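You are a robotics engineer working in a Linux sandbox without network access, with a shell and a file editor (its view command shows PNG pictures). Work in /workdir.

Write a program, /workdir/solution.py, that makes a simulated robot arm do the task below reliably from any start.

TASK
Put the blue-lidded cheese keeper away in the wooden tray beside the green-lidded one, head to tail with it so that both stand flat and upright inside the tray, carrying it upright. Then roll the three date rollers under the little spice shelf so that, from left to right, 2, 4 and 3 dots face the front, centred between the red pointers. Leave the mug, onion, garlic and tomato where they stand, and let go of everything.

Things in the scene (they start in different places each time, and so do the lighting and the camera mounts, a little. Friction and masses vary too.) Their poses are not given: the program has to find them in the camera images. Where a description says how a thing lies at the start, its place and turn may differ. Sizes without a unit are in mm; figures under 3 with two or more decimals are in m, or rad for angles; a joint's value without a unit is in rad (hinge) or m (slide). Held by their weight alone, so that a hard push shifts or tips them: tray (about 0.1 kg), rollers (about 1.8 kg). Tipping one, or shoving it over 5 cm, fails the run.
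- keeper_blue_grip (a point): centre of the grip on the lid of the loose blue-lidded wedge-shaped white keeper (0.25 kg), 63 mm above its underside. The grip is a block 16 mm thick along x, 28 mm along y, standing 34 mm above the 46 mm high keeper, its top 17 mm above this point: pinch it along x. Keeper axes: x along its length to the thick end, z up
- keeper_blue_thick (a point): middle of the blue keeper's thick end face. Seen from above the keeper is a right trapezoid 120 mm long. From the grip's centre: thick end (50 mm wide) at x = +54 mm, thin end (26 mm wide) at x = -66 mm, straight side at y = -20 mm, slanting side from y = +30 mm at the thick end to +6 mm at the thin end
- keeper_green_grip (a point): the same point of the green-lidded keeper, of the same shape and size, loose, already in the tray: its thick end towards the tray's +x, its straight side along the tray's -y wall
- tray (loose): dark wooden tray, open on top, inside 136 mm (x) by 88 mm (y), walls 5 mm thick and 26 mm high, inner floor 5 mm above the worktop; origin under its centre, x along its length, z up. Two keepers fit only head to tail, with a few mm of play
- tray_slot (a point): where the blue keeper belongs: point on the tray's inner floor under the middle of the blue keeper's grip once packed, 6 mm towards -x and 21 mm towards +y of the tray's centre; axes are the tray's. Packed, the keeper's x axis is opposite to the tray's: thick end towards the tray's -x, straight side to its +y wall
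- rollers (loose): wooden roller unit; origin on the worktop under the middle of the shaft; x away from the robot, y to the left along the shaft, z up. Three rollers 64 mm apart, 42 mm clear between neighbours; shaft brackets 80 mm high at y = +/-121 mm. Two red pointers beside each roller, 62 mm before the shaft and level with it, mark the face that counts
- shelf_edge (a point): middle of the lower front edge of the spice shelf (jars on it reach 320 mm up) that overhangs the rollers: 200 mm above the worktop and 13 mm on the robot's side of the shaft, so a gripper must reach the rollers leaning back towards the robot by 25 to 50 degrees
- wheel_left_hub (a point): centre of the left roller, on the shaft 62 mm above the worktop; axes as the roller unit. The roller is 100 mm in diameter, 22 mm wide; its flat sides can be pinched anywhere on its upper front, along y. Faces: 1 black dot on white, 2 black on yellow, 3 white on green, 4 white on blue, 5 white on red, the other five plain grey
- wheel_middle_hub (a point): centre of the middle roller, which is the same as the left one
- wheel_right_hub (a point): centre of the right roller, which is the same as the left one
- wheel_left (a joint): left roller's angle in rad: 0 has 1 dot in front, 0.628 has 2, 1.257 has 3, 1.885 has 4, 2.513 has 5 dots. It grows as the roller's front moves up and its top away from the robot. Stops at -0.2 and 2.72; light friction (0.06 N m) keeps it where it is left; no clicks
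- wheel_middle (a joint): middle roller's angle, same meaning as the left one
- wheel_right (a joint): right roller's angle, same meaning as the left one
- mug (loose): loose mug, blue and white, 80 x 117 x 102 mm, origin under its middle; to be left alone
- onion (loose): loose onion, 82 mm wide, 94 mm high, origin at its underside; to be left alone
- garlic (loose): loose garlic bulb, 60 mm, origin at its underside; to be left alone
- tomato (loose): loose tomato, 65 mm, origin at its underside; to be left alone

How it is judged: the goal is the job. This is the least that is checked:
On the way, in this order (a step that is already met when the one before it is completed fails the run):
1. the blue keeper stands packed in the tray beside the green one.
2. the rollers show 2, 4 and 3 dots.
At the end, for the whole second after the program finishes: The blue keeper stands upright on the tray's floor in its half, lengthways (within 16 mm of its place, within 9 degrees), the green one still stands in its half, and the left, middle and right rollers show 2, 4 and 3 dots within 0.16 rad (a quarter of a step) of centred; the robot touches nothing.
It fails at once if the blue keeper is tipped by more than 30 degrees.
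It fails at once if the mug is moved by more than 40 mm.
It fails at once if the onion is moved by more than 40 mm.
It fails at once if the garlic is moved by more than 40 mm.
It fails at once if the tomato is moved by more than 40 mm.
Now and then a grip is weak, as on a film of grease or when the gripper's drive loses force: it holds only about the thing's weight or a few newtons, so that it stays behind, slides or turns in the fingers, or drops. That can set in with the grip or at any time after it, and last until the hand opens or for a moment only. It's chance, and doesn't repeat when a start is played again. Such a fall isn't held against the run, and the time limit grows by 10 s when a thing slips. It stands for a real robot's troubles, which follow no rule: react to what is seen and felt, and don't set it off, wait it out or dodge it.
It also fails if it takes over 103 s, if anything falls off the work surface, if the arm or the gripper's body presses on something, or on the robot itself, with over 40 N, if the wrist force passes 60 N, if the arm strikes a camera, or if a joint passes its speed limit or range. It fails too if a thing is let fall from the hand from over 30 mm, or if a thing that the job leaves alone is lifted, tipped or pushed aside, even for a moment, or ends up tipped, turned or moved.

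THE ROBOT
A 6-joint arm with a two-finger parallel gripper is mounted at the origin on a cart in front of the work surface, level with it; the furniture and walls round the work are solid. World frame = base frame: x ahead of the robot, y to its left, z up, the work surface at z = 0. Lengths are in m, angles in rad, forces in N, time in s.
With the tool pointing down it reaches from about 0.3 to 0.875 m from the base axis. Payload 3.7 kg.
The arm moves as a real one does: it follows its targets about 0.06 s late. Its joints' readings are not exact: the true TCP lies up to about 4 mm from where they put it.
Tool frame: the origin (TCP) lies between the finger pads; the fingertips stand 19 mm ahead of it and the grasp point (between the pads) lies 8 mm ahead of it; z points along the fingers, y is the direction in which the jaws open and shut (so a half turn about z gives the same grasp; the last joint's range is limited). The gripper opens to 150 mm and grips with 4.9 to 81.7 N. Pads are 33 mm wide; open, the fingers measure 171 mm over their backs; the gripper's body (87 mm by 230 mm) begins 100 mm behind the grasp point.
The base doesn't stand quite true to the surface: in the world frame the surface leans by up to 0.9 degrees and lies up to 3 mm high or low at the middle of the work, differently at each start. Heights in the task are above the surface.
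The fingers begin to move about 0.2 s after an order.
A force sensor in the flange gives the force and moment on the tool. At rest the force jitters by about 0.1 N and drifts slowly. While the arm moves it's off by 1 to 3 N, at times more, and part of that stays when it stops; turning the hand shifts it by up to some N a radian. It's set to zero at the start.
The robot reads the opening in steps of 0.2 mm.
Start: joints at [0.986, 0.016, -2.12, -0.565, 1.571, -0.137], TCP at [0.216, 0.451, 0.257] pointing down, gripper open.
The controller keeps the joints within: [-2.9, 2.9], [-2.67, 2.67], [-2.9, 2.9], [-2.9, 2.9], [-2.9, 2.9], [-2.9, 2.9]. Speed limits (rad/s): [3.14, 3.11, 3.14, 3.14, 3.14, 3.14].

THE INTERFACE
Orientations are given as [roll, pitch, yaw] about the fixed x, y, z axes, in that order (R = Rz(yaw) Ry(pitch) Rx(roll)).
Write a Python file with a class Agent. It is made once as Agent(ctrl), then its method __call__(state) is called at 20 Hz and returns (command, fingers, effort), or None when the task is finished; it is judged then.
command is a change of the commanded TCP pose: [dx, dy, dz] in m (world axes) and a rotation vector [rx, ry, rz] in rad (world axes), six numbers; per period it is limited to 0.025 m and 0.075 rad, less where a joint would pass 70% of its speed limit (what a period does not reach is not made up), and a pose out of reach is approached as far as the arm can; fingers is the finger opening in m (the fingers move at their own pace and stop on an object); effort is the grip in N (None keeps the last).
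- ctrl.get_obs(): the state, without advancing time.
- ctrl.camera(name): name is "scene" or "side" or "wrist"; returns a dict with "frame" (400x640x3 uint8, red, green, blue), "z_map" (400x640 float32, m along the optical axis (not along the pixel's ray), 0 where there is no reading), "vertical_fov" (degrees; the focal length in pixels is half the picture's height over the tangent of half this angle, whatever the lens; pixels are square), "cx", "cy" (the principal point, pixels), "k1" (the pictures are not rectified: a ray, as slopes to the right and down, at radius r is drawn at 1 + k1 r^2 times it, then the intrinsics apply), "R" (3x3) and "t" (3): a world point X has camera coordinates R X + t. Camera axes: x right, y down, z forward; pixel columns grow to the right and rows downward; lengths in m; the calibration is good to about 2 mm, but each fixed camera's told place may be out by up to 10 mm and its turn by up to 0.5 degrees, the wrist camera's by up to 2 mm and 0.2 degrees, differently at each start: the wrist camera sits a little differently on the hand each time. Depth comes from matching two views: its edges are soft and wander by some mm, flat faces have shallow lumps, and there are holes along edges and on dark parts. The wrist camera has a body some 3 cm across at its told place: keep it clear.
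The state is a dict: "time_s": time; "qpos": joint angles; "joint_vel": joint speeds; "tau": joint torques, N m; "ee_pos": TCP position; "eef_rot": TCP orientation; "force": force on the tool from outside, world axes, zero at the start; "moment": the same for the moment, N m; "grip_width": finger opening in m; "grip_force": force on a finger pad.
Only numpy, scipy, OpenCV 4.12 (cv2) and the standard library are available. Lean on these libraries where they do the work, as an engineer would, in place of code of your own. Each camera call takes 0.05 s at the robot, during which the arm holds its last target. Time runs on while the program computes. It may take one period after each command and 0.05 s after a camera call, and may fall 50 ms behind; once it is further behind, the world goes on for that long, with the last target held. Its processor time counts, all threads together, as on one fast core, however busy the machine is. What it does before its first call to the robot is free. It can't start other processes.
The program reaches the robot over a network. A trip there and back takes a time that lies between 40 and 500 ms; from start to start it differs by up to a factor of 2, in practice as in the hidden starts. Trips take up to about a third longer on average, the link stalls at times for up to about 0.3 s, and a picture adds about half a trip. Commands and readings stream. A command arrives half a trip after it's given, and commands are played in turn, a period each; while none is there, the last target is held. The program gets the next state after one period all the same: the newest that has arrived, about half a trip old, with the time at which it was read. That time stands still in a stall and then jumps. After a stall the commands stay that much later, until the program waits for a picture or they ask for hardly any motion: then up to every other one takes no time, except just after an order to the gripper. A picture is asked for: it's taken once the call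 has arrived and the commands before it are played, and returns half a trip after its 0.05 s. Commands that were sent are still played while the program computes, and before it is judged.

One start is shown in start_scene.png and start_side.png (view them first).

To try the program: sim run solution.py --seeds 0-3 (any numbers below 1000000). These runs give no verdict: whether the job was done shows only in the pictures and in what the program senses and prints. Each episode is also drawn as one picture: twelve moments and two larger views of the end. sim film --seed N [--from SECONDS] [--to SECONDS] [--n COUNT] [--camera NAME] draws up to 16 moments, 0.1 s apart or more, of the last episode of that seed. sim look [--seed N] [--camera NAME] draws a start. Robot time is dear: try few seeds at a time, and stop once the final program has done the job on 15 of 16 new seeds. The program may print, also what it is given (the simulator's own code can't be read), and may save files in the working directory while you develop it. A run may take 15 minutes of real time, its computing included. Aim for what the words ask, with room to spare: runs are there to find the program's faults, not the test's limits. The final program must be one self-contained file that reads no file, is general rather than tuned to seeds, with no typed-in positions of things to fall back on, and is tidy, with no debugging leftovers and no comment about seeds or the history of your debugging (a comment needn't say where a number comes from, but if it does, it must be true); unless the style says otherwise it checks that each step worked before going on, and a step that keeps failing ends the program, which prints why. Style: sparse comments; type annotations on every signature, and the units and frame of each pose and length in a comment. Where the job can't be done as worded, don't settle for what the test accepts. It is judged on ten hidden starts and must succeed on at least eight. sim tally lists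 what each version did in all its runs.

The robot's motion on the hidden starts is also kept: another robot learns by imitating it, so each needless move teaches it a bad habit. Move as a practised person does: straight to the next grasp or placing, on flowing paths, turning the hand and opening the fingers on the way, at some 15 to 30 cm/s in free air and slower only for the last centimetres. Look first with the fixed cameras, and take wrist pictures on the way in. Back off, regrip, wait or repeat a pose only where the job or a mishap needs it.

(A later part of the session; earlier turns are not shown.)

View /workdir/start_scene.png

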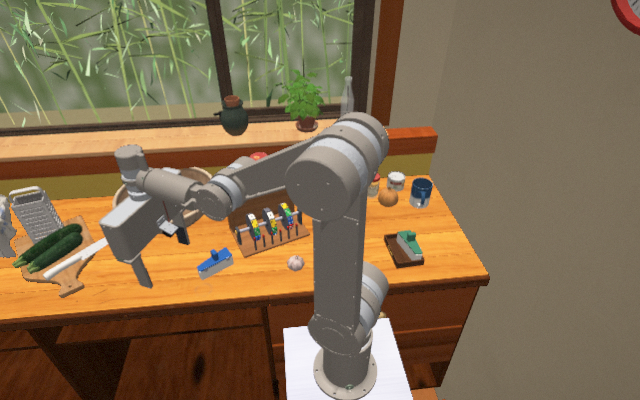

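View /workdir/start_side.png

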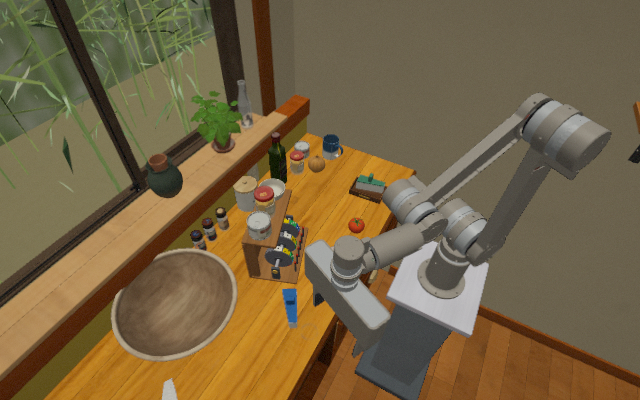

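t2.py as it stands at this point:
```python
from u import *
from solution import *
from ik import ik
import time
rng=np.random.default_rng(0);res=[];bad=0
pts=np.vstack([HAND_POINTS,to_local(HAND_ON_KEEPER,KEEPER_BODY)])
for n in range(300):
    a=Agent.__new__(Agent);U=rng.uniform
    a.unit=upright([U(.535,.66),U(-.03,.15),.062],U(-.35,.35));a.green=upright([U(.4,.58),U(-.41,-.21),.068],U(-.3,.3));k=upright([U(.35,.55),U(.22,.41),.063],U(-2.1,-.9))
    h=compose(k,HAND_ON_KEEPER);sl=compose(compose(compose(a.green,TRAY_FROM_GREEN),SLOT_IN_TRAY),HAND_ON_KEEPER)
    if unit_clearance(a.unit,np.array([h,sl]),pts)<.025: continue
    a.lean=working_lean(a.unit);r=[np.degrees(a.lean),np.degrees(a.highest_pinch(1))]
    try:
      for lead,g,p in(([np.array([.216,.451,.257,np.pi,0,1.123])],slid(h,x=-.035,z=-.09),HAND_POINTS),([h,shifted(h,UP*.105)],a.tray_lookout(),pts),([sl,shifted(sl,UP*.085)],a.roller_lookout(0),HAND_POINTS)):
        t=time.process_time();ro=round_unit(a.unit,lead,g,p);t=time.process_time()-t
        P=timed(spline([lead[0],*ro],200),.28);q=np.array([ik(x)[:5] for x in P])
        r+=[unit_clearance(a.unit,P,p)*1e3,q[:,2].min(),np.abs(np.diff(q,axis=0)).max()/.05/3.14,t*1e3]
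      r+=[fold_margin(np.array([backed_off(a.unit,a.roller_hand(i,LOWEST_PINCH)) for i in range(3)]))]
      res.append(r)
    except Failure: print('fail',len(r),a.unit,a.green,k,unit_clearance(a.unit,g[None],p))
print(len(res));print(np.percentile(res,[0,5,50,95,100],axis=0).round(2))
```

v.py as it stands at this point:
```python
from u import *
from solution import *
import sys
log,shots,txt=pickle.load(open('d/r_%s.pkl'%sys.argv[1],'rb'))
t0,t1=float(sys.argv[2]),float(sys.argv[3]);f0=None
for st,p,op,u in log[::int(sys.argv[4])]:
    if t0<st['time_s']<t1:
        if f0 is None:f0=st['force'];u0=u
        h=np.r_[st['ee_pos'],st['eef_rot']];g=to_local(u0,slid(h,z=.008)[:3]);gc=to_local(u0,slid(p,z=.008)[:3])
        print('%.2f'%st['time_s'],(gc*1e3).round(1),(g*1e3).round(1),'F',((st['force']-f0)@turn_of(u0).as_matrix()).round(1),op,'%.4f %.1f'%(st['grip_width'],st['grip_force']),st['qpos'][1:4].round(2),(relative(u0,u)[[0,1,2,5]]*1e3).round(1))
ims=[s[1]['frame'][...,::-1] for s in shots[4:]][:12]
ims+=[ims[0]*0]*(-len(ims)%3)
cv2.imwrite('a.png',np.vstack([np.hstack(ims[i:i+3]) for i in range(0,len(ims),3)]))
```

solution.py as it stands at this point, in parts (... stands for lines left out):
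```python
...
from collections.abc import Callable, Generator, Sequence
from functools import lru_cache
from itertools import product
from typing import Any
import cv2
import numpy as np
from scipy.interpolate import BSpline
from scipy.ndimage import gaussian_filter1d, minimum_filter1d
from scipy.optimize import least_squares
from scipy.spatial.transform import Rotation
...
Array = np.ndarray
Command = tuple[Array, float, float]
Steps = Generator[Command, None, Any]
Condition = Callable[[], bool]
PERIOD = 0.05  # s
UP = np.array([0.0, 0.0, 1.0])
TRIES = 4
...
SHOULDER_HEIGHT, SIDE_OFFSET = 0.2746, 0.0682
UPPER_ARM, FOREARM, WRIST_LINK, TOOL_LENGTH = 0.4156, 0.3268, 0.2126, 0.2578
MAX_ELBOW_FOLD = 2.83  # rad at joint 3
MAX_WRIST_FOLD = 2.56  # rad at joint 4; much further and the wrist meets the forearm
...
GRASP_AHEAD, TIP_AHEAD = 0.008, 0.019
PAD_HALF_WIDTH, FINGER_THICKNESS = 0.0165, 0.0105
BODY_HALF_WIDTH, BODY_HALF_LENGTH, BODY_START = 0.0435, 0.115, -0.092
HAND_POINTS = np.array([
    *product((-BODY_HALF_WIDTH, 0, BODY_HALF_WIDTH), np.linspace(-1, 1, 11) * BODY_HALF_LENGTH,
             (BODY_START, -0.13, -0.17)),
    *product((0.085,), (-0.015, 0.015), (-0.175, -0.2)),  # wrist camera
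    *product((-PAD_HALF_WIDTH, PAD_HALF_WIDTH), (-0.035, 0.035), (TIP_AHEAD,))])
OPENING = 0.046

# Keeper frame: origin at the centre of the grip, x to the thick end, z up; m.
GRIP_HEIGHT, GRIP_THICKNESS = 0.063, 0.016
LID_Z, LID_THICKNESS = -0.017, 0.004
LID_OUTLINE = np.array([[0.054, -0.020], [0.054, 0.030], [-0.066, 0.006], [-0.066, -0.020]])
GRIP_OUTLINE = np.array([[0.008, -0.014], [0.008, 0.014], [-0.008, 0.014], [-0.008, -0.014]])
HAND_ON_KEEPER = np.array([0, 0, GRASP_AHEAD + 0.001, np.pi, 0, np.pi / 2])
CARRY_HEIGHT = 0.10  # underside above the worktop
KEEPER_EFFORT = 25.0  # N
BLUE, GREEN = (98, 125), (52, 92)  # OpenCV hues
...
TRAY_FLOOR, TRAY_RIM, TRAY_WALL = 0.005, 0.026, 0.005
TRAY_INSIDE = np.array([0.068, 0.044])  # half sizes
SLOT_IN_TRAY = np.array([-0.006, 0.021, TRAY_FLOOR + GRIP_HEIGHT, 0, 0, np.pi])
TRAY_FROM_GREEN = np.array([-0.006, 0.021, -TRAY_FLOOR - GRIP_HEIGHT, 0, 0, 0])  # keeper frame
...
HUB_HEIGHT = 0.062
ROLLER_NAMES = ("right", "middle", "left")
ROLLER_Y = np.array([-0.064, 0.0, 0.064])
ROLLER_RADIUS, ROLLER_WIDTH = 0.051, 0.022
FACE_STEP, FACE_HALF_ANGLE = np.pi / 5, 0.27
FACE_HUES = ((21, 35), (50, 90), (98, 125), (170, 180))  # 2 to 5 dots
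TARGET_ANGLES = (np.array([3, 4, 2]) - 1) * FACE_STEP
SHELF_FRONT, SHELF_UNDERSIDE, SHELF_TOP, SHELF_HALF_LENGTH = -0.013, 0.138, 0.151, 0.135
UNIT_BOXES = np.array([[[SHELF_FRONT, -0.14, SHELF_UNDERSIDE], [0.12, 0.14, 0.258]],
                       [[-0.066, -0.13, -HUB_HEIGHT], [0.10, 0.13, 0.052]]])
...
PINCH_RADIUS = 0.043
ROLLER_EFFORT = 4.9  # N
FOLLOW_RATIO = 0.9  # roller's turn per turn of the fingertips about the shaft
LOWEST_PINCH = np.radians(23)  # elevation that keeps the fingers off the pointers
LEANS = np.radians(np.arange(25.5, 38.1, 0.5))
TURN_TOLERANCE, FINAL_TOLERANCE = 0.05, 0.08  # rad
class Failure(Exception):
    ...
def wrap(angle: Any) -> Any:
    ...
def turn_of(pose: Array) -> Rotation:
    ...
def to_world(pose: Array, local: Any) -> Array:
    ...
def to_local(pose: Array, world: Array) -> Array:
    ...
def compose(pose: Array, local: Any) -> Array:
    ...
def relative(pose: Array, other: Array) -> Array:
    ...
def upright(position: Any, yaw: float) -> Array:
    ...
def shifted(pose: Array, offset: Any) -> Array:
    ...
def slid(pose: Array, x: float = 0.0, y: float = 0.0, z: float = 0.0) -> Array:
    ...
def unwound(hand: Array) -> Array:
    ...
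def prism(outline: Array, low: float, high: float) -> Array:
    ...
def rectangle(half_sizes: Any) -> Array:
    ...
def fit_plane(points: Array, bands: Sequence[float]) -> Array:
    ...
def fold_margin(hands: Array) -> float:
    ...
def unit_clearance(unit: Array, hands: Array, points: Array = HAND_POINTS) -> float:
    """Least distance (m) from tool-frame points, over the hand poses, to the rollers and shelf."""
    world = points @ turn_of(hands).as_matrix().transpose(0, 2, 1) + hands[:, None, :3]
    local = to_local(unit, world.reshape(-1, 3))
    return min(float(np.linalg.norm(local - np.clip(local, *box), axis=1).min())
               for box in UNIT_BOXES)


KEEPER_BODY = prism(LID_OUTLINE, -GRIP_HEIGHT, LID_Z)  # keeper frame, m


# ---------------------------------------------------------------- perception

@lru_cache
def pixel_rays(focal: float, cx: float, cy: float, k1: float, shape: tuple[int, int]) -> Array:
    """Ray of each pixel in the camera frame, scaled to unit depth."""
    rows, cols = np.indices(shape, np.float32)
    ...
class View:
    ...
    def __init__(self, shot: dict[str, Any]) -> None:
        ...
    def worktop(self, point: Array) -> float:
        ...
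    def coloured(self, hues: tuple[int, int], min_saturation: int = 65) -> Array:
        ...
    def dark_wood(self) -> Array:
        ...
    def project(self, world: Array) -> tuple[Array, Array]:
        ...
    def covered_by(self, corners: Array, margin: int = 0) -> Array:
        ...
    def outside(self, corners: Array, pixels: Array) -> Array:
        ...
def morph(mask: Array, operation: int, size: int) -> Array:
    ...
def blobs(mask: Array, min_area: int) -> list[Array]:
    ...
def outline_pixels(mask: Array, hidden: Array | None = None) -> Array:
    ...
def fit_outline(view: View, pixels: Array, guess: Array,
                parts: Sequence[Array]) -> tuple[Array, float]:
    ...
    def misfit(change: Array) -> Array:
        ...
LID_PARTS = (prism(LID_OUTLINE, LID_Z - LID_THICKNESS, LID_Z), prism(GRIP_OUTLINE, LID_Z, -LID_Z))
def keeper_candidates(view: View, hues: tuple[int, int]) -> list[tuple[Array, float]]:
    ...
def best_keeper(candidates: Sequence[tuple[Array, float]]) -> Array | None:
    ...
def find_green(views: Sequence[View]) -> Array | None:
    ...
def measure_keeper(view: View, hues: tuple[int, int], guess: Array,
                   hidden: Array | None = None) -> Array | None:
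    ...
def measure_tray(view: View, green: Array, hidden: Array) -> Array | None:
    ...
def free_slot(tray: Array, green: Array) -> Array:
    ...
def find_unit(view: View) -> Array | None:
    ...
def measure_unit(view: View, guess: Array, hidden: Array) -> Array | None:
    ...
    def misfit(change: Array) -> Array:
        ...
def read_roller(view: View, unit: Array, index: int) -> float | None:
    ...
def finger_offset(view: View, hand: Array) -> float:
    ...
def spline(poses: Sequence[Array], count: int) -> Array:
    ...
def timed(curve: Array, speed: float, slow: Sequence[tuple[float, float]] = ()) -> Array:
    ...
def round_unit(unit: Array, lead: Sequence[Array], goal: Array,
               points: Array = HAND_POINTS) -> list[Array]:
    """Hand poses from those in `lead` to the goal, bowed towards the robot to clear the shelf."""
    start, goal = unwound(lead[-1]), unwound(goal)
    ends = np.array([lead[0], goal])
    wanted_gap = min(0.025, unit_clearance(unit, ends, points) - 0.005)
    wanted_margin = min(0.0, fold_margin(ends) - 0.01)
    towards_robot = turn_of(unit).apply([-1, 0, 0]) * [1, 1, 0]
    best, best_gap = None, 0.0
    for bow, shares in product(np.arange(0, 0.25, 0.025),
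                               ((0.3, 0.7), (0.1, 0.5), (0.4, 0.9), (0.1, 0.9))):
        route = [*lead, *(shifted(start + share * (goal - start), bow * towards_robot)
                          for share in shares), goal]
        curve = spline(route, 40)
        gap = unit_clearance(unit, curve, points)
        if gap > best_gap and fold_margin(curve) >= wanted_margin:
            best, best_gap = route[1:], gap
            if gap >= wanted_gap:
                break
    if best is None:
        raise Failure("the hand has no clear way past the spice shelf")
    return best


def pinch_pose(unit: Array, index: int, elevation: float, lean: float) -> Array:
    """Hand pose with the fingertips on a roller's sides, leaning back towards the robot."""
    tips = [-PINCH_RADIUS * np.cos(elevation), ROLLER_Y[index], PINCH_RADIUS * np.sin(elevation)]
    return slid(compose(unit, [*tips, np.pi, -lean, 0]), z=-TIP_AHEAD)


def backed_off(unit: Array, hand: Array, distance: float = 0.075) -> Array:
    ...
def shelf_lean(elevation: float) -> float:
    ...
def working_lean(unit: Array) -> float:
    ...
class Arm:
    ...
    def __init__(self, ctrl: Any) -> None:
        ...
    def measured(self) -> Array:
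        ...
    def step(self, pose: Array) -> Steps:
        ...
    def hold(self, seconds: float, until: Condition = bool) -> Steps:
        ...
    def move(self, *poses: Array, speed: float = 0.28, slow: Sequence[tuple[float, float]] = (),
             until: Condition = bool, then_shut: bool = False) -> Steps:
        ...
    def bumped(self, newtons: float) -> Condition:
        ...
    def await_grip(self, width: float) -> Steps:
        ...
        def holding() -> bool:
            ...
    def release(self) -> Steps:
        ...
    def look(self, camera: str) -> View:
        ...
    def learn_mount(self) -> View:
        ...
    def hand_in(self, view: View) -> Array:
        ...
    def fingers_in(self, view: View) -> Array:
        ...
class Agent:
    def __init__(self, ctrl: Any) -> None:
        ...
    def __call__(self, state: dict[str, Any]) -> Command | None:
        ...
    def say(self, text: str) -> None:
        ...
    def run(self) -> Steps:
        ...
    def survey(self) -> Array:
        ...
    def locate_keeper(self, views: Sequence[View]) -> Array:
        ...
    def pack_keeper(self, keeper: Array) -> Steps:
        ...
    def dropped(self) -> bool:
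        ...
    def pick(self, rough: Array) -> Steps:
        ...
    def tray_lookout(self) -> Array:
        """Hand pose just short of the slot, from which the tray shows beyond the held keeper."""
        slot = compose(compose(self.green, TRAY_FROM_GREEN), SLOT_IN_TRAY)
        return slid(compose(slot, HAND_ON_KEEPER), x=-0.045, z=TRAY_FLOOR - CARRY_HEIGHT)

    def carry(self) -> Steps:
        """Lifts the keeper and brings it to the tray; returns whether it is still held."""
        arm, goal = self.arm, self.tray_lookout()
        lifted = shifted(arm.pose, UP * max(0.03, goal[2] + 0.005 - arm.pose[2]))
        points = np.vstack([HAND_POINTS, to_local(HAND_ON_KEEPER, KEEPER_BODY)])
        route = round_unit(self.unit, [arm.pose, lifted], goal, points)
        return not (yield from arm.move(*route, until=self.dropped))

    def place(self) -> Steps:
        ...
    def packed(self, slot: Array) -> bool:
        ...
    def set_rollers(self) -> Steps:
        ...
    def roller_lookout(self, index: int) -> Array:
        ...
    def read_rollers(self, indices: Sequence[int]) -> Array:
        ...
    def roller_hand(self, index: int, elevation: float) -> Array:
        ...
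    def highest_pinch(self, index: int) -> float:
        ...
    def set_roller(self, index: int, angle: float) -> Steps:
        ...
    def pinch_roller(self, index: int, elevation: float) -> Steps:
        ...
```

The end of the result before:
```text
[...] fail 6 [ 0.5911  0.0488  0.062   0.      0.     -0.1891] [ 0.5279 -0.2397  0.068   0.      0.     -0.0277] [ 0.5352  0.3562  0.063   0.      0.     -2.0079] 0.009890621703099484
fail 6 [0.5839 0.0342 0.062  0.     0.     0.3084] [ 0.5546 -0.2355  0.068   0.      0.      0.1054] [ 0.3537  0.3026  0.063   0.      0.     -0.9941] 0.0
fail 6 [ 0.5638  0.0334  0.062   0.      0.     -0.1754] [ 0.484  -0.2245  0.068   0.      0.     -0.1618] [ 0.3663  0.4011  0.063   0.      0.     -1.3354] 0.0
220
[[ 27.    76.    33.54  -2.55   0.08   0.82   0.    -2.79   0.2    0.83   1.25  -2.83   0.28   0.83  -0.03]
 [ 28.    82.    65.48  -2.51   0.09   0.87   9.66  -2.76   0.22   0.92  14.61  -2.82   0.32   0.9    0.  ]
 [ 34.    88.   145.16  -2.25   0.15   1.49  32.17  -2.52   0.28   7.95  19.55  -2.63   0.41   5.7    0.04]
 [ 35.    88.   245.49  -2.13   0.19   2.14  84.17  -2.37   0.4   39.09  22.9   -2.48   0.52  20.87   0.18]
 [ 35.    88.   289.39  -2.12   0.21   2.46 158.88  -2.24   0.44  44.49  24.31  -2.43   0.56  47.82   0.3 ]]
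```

```bash
cd /workdir; cat > ed.py <<'E'
s=open('solution.py').read()
def rep(a,b):
    global s
    assert s.count(a)>=1,a
    s=s.replace(a,b)
def between(a,b,new):
    global s
    i=s.index(a);j=s.index(b,i);s=s[:i]+new+s[j:]
def save(): open('solution.py','w').write(s)
E
python3 - <<'E'
from ed import *
between("    best, best_gap = None, 0.0","def pinch_pose",'''    best, least_lack = None, np.inf
    for bow, shares in product(np.arange(0, 0.25, 0.025),
                               ((0.3, 0.7), (0.1, 0.5), (0.4, 0.9), (0.1, 0.9))):
        route = [*lead, *(shifted(start + share * (goal - start), bow * towards_robot)
                          for share in shares), goal]
        curve = spline(route, 40)
        gap, margin = unit_clearance(unit, curve, points), fold_margin(curve)
        lack = max(wanted_gap - gap, 0.3 * (wanted_margin - margin))
        if gap > 0 and margin > -0.06 and lack < least_lack:
            best, least_lack = route[1:], lack
            if lack <= 0:
                break
    if best is None:
        raise Failure("the hand has no clear way past the spice shelf")
    return best


''')
rep("wanted_gap = min(0.025, unit_clearance(unit, ends, points) - 0.005)","wanted_gap = min(SHELF_GAP, 0.8 * unit_clearance(unit, ends, points))")
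rep("OPENING = 0.046\n","OPENING = 0.046\nSHELF_GAP = 0.025  # kept to the shelf in passing\n")
between("        return slid(compose(slot, HAND_ON_KEEPER), x=-0.045","    def carry",'''        above = slid(compose(slot, HAND_ON_KEEPER), z=TRAY_FLOOR - CARRY_HEIGHT)
        options = (slid(above, x=-short) for short in (0.045, 0.03, 0.015))
        return next((hand for hand in options
                     if unit_clearance(self.unit, hand[None], LOADED_POINTS) > SHELF_GAP), above)

''')
rep("""        points = np.vstack([HAND_POINTS, to_local(HAND_ON_KEEPER, KEEPER_BODY)])
        route = round_unit(self.unit, [arm.pose, lifted], goal, points)""","""        route = round_unit(self.unit, [arm.pose, lifted], goal, LOADED_POINTS)""")
rep("KEEPER_BODY = prism(LID_OUTLINE, -GRIP_HEIGHT, LID_Z)  # keeper frame, m\n","""KEEPER_BODY = prism(LID_OUTLINE, -GRIP_HEIGHT, LID_Z)  # keeper frame, m
LOADED_POINTS = np.vstack([HAND_POINTS, to_local(HAND_ON_KEEPER, KEEPER_BODY)])  # tool frame, m
""")
save()
E
OMP_NUM_THREADS=1 python3 t2.py; cat solution.py wrap.py > dev.py; sim run dev.py --seeds 3-6
```

```text
fail 6 [ 0.5529 -0.0275  0.062   0.      0.     -0.0463] [ 0.5372 -0.2872  0.068   0.      0.     -0.1055] [ 0.4934  0.3121  0.063   0.      0.     -0.9006] 0.034028286340871405
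fail 6 [ 0.5381  0.0885  0.062   0.      0.     -0.0621] [ 0.561  -0.238   0.068   0.      0.      0.0203] [ 0.4255  0.3555  0.063   0.      0.     -1.2488] 0.047824521144892634
fail 6 [ 0.5638  0.0334  0.062   0.      0.     -0.1754] [ 0.484  -0.2245  0.068   0.      0.     -0.1618] [ 0.3663  0.4011  0.063   0.      0.     -1.3354] 0.026021063518069987
230
[[ 27.    76.    33.54  -2.55   0.08   0.75   0.    -2.79   0.2    0.79   7.05  -2.84   0.28   0.78  -0.03]
 [ 28.    80.9   66.1   -2.51   0.09   0.79  10.92  -2.76   0.22   0.84  16.24  -2.82   0.32   0.82   0.  ]
 [ 34.    88.   145.16  -2.25   0.15   0.89  31.78  -2.53   0.29   6.32  19.55  -2.64   0.41   5.81   0.04]
 [ 35.    88.   250.24  -2.12   0.19   1.6   81.36  -2.37   0.4   30.37  23.07  -2.48   0.52  24.41   0.18]
 [ 35.    88.   292.49  -2.12   0.21   2.09 158.88  -2.24   0.44  55.34  24.31  -2.43   0.55  41.82   0.3 ]]
seed 3: ran (26.52 s, 0.28 s of it while the program computed)
  peaks (forces smoothed over 0.04 s; joint_speed as a share of its limit): {'wrist_N': 8.82, 'joint_speed': 0.46}
  printed:
      9.3 s: keeper off its slot by [-0.2  0.3  0.7] mm, [0.  0.  0.1] degrees
     12.2 s: rollers, left to right, at [1.61 1.04 2.06] rad
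     14.4 s: right roller turned -0.63 rad, now off by +0.17
     15.2 s: right roller turned -0.07 rad, now off by +0.10
     16.6 s: right roller turned -0.10 rad, now off by +0.00
     19.5 s: middle roller turned +0.80 rad, now off by -0.04
     22.3 s: left roller turned -0.75 rad, now off by +0.23
     23.9 s: left roller turned -0.24 rad, now off by -0.01
     25.1 s: rollers, left to right, at [0.62 1.84 1.25] rad
     25.1 s: done
    key 45705 unit [ 0.539  0.048  0.063  0.     0.    -0.103] green [ 0.546 -0.316  0.068  0.     0.    -0.179] lean 29.0 qmin [-0.62 -0.28 -2.78 -2.63  1.4  -0.14] pics 14
seed 4: ran (26.14 s, 0.08 s of it while the program computed)
  peaks (forces smoothed over 0.04 s; joint_speed as a share of its limit): {'wrist_N': 8.7, 'joint_speed': 0.45}
  printed:
      8.7 s: keeper off its slot by [0.1 0.5 0.4] mm, [ 0.   0.  -0.1] degrees
     11.4 s: rollers, left to right, at [1.61 1.18 2.19] rad
     13.8 s: right roller turned -0.72 rad, now off by +0.21
     14.5 s: right roller turned -0.06 rad, now off by +0.15
     16.1 s: right roller turned -0.16 rad, now off by -0.00
     18.9 s: middle roller turned +0.68 rad, now off by -0.02
     21.9 s: left roller turned -0.77 rad, now off by +0.21
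     23.6 s: left roller turned -0.20 rad, now off by +0.01
     24.7 s: rollers, left to right, at [0.64 1.86 1.25] rad
     24.7 s: done
    key 45366 unit [ 0.562  0.067  0.065  0.     0.    -0.008] green [ 0.548 -0.296  0.072  0.     0.    -0.072] lean 32.0 qmin [-0.56 -0.19 -2.72 -2.61  1.45 -0.19] pics 14
seed 5: ran (26.9 s, 0.07 s of it while the program computed)
  peaks (forces smoothed over 0.04 s; joint_speed as a share of its limit): {'wrist_N': 13.37, 'joint_speed': 0.48}
  printed:
      8.6 s: keeper off its slot by [-0.1  0.4  0.9] mm, [ 0.   0.  -0.1] degrees
     11.2 s: rollers, left to right, at [1.59 1.11 2.  ] rad
     13.5 s: right roller turned -0.59 rad, now off by +0.15
     14.2 s: right roller turned -0.09 rad, now off by +0.06
     15.8 s: right roller turned -0.04 rad, now off by +0.02
     18.7 s: middle roller turned +0.74 rad, now off by -0.03
     21.8 s: left roller turned -0.70 rad, now off by +0.26
     22.5 s: left roller turned -0.10 rad, now off by +0.16
     24.3 s: left roller turned -0.17 rad, now off by -0.01
     25.5 s: rollers, left to right, at [0.63 1.85 1.26] rad
     25.5 s: done
    key 47413 unit [ 0.602  0.041  0.064  0.     0.    -0.289] green [ 0.416 -0.229  0.065  0.     0.    -0.235] lean 35.0 qmin [-0.57  0.02 -2.7  -2.56  1.27 -0.14] pics 15
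seed 6: ran (25.13 s, 0.16 s of it while the program computed)
  peaks (forces smoothed over 0.04 s; joint_speed as a share of its limit): {'wrist_N': 10.16, 'joint_speed': 0.44}
  printed:
      8.6 s: keeper off its slot by [ 0.3 -0.1  0.7] mm, [ 0.   0.  -0.1] degrees
     11.6 s: rollers, left to right, at [1.55 0.93 1.87] rad
     13.6 s: right roller turned -0.48 rad, now off by +0.13
     14.2 s: right roller turned -0.11 rad, now off by +0.02
     17.4 s: middle roller turned +0.95 rad, now off by -0.00
     20.4 s: left roller turned -0.70 rad, now off by +0.22
     21.1 s: left roller turned -0.09 rad, now off by +0.13
     22.6 s: left roller turned -0.13 rad, now off by +0.00
     23.7 s: rollers, left to right, at [0.62 1.88 1.27] rad
     23.7 s: done
    key 46585 unit [0.527 0.141 0.068 0.    0.    0.017] green [ 0.622 -0.208  0.073  0.     0.    -0.089] lean 30.0 qmin [-0.4  -0.29 -2.77 -2.62  1.35 -0.14] pics 14
seed 3 drawn, picture: /workdir/pics/film_22_3.png
seed 4 drawn, picture: /workdir/pics/film_22_4.png
seed 5 drawn, picture: /workdir/pics/film_22_5.png
seed 6 drawn, picture: /workdir/pics/film_22_6.png
4 run
```

```bash
cd /workdir; sed -i 's/z=.008/z=.019/g' v.py; python3 v.py 45366 12.0 22.2 2 | awk '$0 !~ /0.0460 0.0/'
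```

```text
12.40 [ -1.6 -64.   43. ] [ -1.4 -63.9  43.2] F [ 0.1 -0.2 -0. ] 0.0 0.0323 0.0 [ 0.96 -2.49 -2.53] [0. 0. 0. 0.]
12.50 [ -3.2 -64.   42.8] [ -1.4 -64.1  43.3] F [ 1.8 -0.1 -2.4] 0.0 0.0219 4.9 [ 0.96 -2.49 -2.53] [0. 0. 0. 0.]
12.60 [ -8.6 -64.   42. ] [ -1.5 -64.1  43.3] F [ 2.2 -0.2 -2.9] 0.0 0.0219 4.9 [ 0.96 -2.49 -2.53] [0. 0. 0. 0.]
12.70 [-13.8 -64.   40.6] [ -1.6 -64.1  43.1] F [ 0.1 -0.6  8.4] 0.0 0.0219 4.9 [ 0.96 -2.49 -2.52] [0. 0. 0. 0.]
12.78 [-18.5 -64.   38.7] [ -4.5 -64.1  41.1] F [ 3.  -0.4  3.7] 0.0 0.0219 4.9 [ 0.93 -2.5  -2.47] [0. 0. 0. 0.]
12.90 [-22.9 -64.   36.3] [-11.2 -63.9  41.7] F [ 2.2 -0.  -7.8] 0.0 0.0221 4.9 [ 0.86 -2.51 -2.37] [0. 0. 0. 0.]
13.00 [-26.9 -64.   33.4] [-15.3 -63.5  43.2] F [ 3.6 -0.1 -1.2] 0.0 0.0221 4.9 [ 0.85 -2.52 -2.37] [0. 0. 0. 0.]
13.10 [-30.6 -64.   30.1] [-19.2 -63.5  41. ] F [-0.1  0.3  8.9] 0.0 0.0224 5.0 [ 0.87 -2.54 -2.4 ] [0. 0. 0. 0.]
13.19 [-33.9 -64.   26.3] [-23.6 -63.4  37.1] F [-0.2  0.6  7.5] 0.0 0.0224 4.9 [ 0.89 -2.55 -2.42] [0. 0. 0. 0.]
13.28 [-36.6 -64.   22.4] [-27.4 -63.3  33.8] F [1.3 1.5 6.5] 0.0 0.0224 5.0 [ 0.91 -2.56 -2.45] [0. 0. 0. 0.]
13.39 [-37.7 -64.   20.7] [-31.4 -63.3  29.8] F [0.8 1.6 5.7] 0.0 0.0224 4.9 [ 0.93 -2.56 -2.48] [0. 0. 0. 0.]
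13.50 [-37.7 -64.   20.7] [-34.8 -63.2  25.3] F [-0.4  0.9  5.6] 0.0 0.0224 4.9 [ 0.95 -2.57 -2.51] [0. 0. 0. 0.]
13.84 [-41.1 -63.6  20.5] [-38.  -63.2  20.1] F [ 0.8  2.4 -0.1] 0.0 0.0224 4.9 [ 0.97 -2.58 -2.53] [ -6.8   0.1   0.1 -23.3]
13.95 [-45.5 -63.   20.2] [-38.  -63.2  20.2] F [ 5.5  2.6 -2.7] 0.0 0.0224 4.9 [ 0.97 -2.58 -2.53] [ -6.8   0.1   0.1 -23.3]
14.05 [-47.3 -62.9  18.1] [-40.6 -64.3  21. ] F [ 3.5  0.9 -5.5] 0.0 0.0221 4.9 [ 0.97 -2.58 -2.54] [ -6.8   0.1   0.1 -23.3]
14.15 [-47.9 -62.9  16.9] [-45.3 -64.   20.9] F [ 3.7 -0.2 -0.4] 0.0 0.0224 4.9 [ 0.98 -2.6  -2.57] [ -6.8   0.1   0.1 -23.3]
14.26 [-47.9 -62.9  16.9] [-46.7 -63.7  20.1] F [ 0.2 -1.1  5.8] 0.0 0.0224 4.9 [ 1.   -2.6  -2.59] [ -6.8   0.1   0.1 -23.3]
14.54 [-47.9 -62.9  16.9] [-47.8 -63.6  17.5] F [-2.8 -1.7  6.1] 0.046 0.0224 4.9 [ 1.01 -2.6  -2.59] [-14.2  -1.    0.1 -40.2]
14.63 [-47.9 -62.9  16.9] [-47.8 -63.6  17.5] F [-2.6 -1.7  6.4] 0.046 0.0224 4.9 [ 1.01 -2.6  -2.59] [-14.2  -1.    0.1 -40.2]
14.76 [-47.9 -62.9  16.9] [-47.8 -63.6  17.5] F [-2.5 -2.   6.3] 0.046 0.0224 4.9 [ 1.01 -2.6  -2.59] [-14.2  -1.    0.1 -40.2]
14.86 [-50.9 -63.2  19.5] [-47.8 -63.4  17.5] F [ 0.3 -0.1  0.5] 0.046 0.0243 0.0 [ 1.01 -2.6  -2.59] [-14.2  -1.    0.1 -40.2]
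14.95 [-53.2 -63.5  22.9] [-47.8 -63.2  17.3] F [ 0.4 -0.   0.1] 0.046 0.0373 0.0 [ 1.01 -2.6  -2.59] [-14.2  -1.    0.1 -40.2]
15.06 [-50.9 -63.6  26.2] [-50.  -63.1  17.5] F [ 0.6 -0.4 -0.7] 0.0 0.0451 0.0 [ 1.   -2.61 -2.59] [-14.2  -1.    0.1 -40.2]
15.16 [-50.4 -63.6  26.9] [-53.8 -63.2  20.9] F [-0.3  0.1 -1.7] 0.0 0.0458 0.0 [ 1.   -2.62 -2.6 ] [-14.2  -1.    0.1 -40.2]
15.36 [-50.4 -63.6  26.9] [-50.  -63.4  28.7] F [ 0.4 -0.4  0.3] 0.0 0.0447 0.0 [ 0.97 -2.62 -2.57] [-14.2  -1.    0.1 -40.2]
15.45 [-50.4 -63.6  26.9] [-49.9 -63.4  28.8] F [-0.2  0.3  0.7] 0.0 0.0323 0.0 [ 0.97 -2.62 -2.57] [-14.2  -1.    0.1 -40.2]
15.56 [-52.5 -63.5  24.1] [-50.  -63.5  28.3] F [-3.1 -0.2  6.4] 0.0 0.0219 4.9 [ 0.97 -2.62 -2.57] [-14.2  -1.    0.1 -40.2]
15.66 [-54.3 -63.4  21.1] [-50.1 -63.5  28.2] F [-4.  -0.2  7.2] 0.0 0.0219 4.9 [ 0.97 -2.62 -2.57] [-14.2  -1.    0.1 -40.2]
15.76 [-54.5 -63.4  20.8] [-50.4 -63.5  27.8] F [-2.4 -1.   7.4] 0.0 0.0219 4.9 [ 0.98 -2.62 -2.59] [-14.2  -1.    0.1 -40.2]
15.84 [-54.5 -63.4  20.8] [-52.4 -63.4  24.5] F [-5.  -2.1  7.2] 0.046 0.0219 4.9 [ 0.99 -2.62 -2.6 ] [-14.2  -0.9   0.1 -40.8]
16.23 [-54.5 -63.4  20.8] [-54.3 -63.4  20.9] F [-4.7 -2.   6.1] 0.046 0.0219 4.9 [ 1.   -2.62 -2.61] [-14.2  -0.9   0.1 -40.8]
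16.31 [-54.5 -63.4  20.8] [-54.2 -63.3  20.9] F [-4.7 -2.2  6. ] 0.046 0.0219 4.9 [ 1.   -2.62 -2.61] [-14.2  -0.9   0.1 -40.8]
16.42 [-55.3 -63.4  22. ] [-54.2 -63.3  20.9] F [-4.8 -2.2  6.1] 0.046 0.0219 4.9 [ 1.   -2.62 -2.61] [-14.2  -0.9   0.1 -40.8]
16.51 [-59.5 -62.6  28.8] [-54.2 -62.9  20.9] F [0.4 0.4 0.5] 0.046 0.0291 0.0 [ 1.   -2.62 -2.61] [-14.2  -0.9   0.1 -40.8]
16.63 [-67.2 -57.8  40.9] [-54.9 -62.8  21.4] F [ 1.5 -0.2 -0.6] 0.046 0.0441 0.0 [ 1.   -2.63 -2.61] [-14.2  -0.9   0.1 -40.8]
16.73 [-73.2 -44.6  50.1] [-58.4 -62.4  26.2] F [ 1.1 -0.2 -2.2] 0.046 0.0458 0.0 [ 0.99 -2.64 -2.61] [-14.2  -0.9   0.1 -40.8]
17.60 [-53.7   0.7  16.9] [-53.8   0.2  15.8] F [ 0.1 -0.1  0.3] 0.0 0.0432 0.0 [ 1.01 -2.6  -2.59] [-14.2  -0.9   0.1 -40.8]
17.73 [-53.7   0.7  16.9] [-53.6   0.2  16.6] F [0.2 0.4 0. ] 0.0 0.0239 0.0 [ 1.01 -2.6  -2.59] [-14.2  -0.9   0.1 -40.8]
17.82 [-52.2   0.6  20. ] [-53.7   0.4  16.7] F [ 3.9 -0.1 -5.3] 0.0 0.0219 4.9 [ 1.01 -2.6  -2.59] [-14.2  -0.9   0.1 -40.8]
17.93 [-49.7   0.5  24.3] [-53.7   0.4  16.7] F [ 3.2 -0.4 -5.1] 0.0 0.0219 4.9 [ 1.01 -2.6  -2.59] [-14.2  -0.9   0.1 -40.8]
18.02 [-46.6   0.4  28.3] [-53.4   0.4  17.7] F [ 3.2 -0.7 -5.8] 0.0 0.0219 4.9 [ 1.   -2.6  -2.58] [-14.2  -0.9   0.1 -40.8]
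18.12 [-43.1   0.3  31.9] [-51.7   0.4  21.6] F [ 4.3 -0.4 -6.4] 0.0 0.0219 4.9 [ 0.98 -2.6  -2.56] [-14.2  -0.9   0.1 -40.8]
18.22 [-39.2   0.1  35. ] [-48.2   0.4  27.1] F [ 2.2 -1.7 -7.5] 0.0 0.0219 4.9 [ 0.95 -2.59 -2.53] [-14.2  -0.9   0.1 -40.8]
18.32 [-35.   -0.1  37.7] [-44.7   0.4  31.2] F [ 0.3 -2.5 -6.6] 0.0 0.0219 4.9 [ 0.93 -2.58 -2.5 ] [-14.2  -0.9   0.1 -40.8]
18.43 [-31.2  -0.2  39.6] [-40.6   0.4  34.8] F [-1.5 -2.5 -4.1] 0.0 0.0219 4.9 [ 0.91 -2.58 -2.47] [-14.2  -0.9   0.1 -40.8]
18.52 [-30.4  -0.3  40. ] [-36.4   0.3  37.7] F [-2.9 -3.1 -2.7] 0.0 0.0219 4.9 [ 0.89 -2.57 -2.45] [-14.2  -0.9   0.1 -40.8]
18.62 [-30.4  -0.3  40. ] [-32.    0.1  40.2] F [-3.  -2.  -1.7] 0.046 0.0219 4.9 [ 0.88 -2.55 -2.42] [-15.3  -0.5   0.1 -39. ]
18.97 [-30.4  -0.3  40. ] [-29.5  -0.   41.5] F [-3.6 -1.2  4.2] 0.046 0.0219 4.9 [ 0.87 -2.55 -2.41] [-15.3  -0.5   0.1 -39. ]
19.07 [-30.4  -0.3  40. ] [-29.5   0.   41.5] F [-2.9 -0.9  5. ] 0.046 0.0219 4.9 [ 0.87 -2.55 -2.41] [-15.3  -0.5   0.1 -39. ]
19.16 [-31.1  -0.2  41.2] [-29.5  -0.   41.5] F [-3.1 -0.9  5.9] 0.046 0.0219 4.9 [ 0.87 -2.55 -2.41] [-15.3  -0.5   0.1 -39. ]
19.27 [-35.2   0.7  48. ] [-29.7   0.3  41. ] F [-0.4 -0.3 -0.4] 0.046 0.0304 0.0 [ 0.87 -2.55 -2.41] [-15.3  -0.5   0.1 -39. ]
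19.35 [-41.7   6.7  60.3] [-30.1   0.3  40.7] F [ 0.1  0.3 -0.1] 0.046 0.0421 0.0 [ 0.87 -2.55 -2.41] [-15.3  -0.5   0.1 -39. ]
19.46 [-44.2  21.3  69.3] [-33.6   0.1  43.5] F [ 0.1  0.7 -1.7] 0.046 0.0456 0.0 [ 0.86 -2.56 -2.41] [-15.3  -0.5   0.1 -39. ]
20.37 [-14.3  63.5  43.1] [-14.3  63.4  43.2] F [ 0.1 -0.2 -0.3] 0.0 0.0388 0.0 [ 0.95 -2.47 -2.49] [-15.3  -0.5   0.1 -39. ]
20.47 [-14.3  63.5  43.1] [-14.3  63.4  43.2] F [0.1 0.3 0. ] 0.0 0.0226 0.0 [ 0.95 -2.47 -2.49] [-15.3  -0.5   0.1 -39. ]
20.57 [-18.4  63.6  42.6] [-14.3  63.5  43.3] F [ 0.4  0.4 -0.3] 0.0 0.0219 4.9 [ 0.95 -2.47 -2.49] [-15.3  -0.5   0.1 -39. ]
20.67 [-24.   63.9  41.5] [-14.2  63.5  43.3] F [ 0.5  0.6 -0.5] 0.0 0.0219 4.9 [ 0.95 -2.47 -2.49] [-15.3  -0.5   0.1 -39. ]
20.77 [-28.9  64.1  39.9] [-16.5  63.5  41.7] F [ 2.3 -0.3  5.3] 0.0 0.0219 4.9 [ 0.92 -2.47 -2.44] [-15.3  -0.5   0.1 -39. ]
20.88 [-33.4  64.2  37.7] [-22.4  63.6  41.3] F [ 2.7 -0.6 -8.5] 0.0 0.0219 4.9 [ 0.87 -2.49 -2.35] [-15.3  -0.5   0.1 -39. ]
20.97 [-37.6  64.4  35.1] [-26.5  63.8  43.3] F [ 3.1 -0.1 -6. ] 0.0 0.0221 4.9 [ 0.85 -2.5  -2.33] [-15.3  -0.5   0.1 -39. ]
21.07 [-41.5  64.5  31.9] [-30.2  63.7  42.3] F [ 1.5 -0.3  6.4] 0.0 0.0221 5.0 [ 0.86 -2.51 -2.35] [-15.3  -0.5   0.1 -39. ]
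21.17 [-45.   64.7  28.4] [-34.8  63.9  38.6] F [-0.9 -0.8  8.1] 0.0 0.0224 4.9 [ 0.87 -2.52 -2.38] [-15.3  -0.5   0.1 -39. ]
21.27 [-48.1  64.8  24.4] [-39.2  63.9  34.8] F [ 0.2 -0.6  6.7] 0.0 0.0224 4.9 [ 0.89 -2.53 -2.4 ] [-15.3  -0.5   0.1 -39. ]
21.37 [-50.6  64.9  20.4] [-42.9  64.   31.1] F [ 0.8 -0.7  6. ] 0.0 0.0224 4.9 [ 0.91 -2.54 -2.43] [-15.3  -0.5   0.1 -39. ]
21.44 [-51.6  64.9  18.6] [-45.5  64.   28.2] F [ 0.6 -1.5  6.2] 0.0 0.0224 4.9 [ 0.92 -2.54 -2.45] [-15.3  -0.5   0.1 -39. ]
21.54 [-51.6  64.9  18.6] [-48.4  64.1  23.9] F [-1.2 -1.6  5.7] 0.0 0.0224 4.9 [ 0.94 -2.55 -2.47] [-15.3  -0.5   0.1 -39. ]
21.93 [-51.6  64.9  18.6] [-51.6  64.3  18.2] F [ 2.5 -2.9 -1. ] 0.046 0.0224 4.9 [ 0.96 -2.55 -2.49] [-22.2  -0.1  -0.1 -13.9]
22.03 [-51.6  64.9  18.6] [-51.7  64.6  18.3] F [ 2.4 -1.9 -2.5] 0.046 0.0224 4.9 [ 0.96 -2.55 -2.49] [-22.2  -0.1  -0.1 -13.9]
22.12 [-51.6  64.9  18.6] [-51.7  64.7  18.3] F [ 2.5 -2.3 -3.3] 0.046 0.0224 4.9 [ 0.96 -2.55 -2.49] [-22.2  -0.1  -0.1 -13.9]
```

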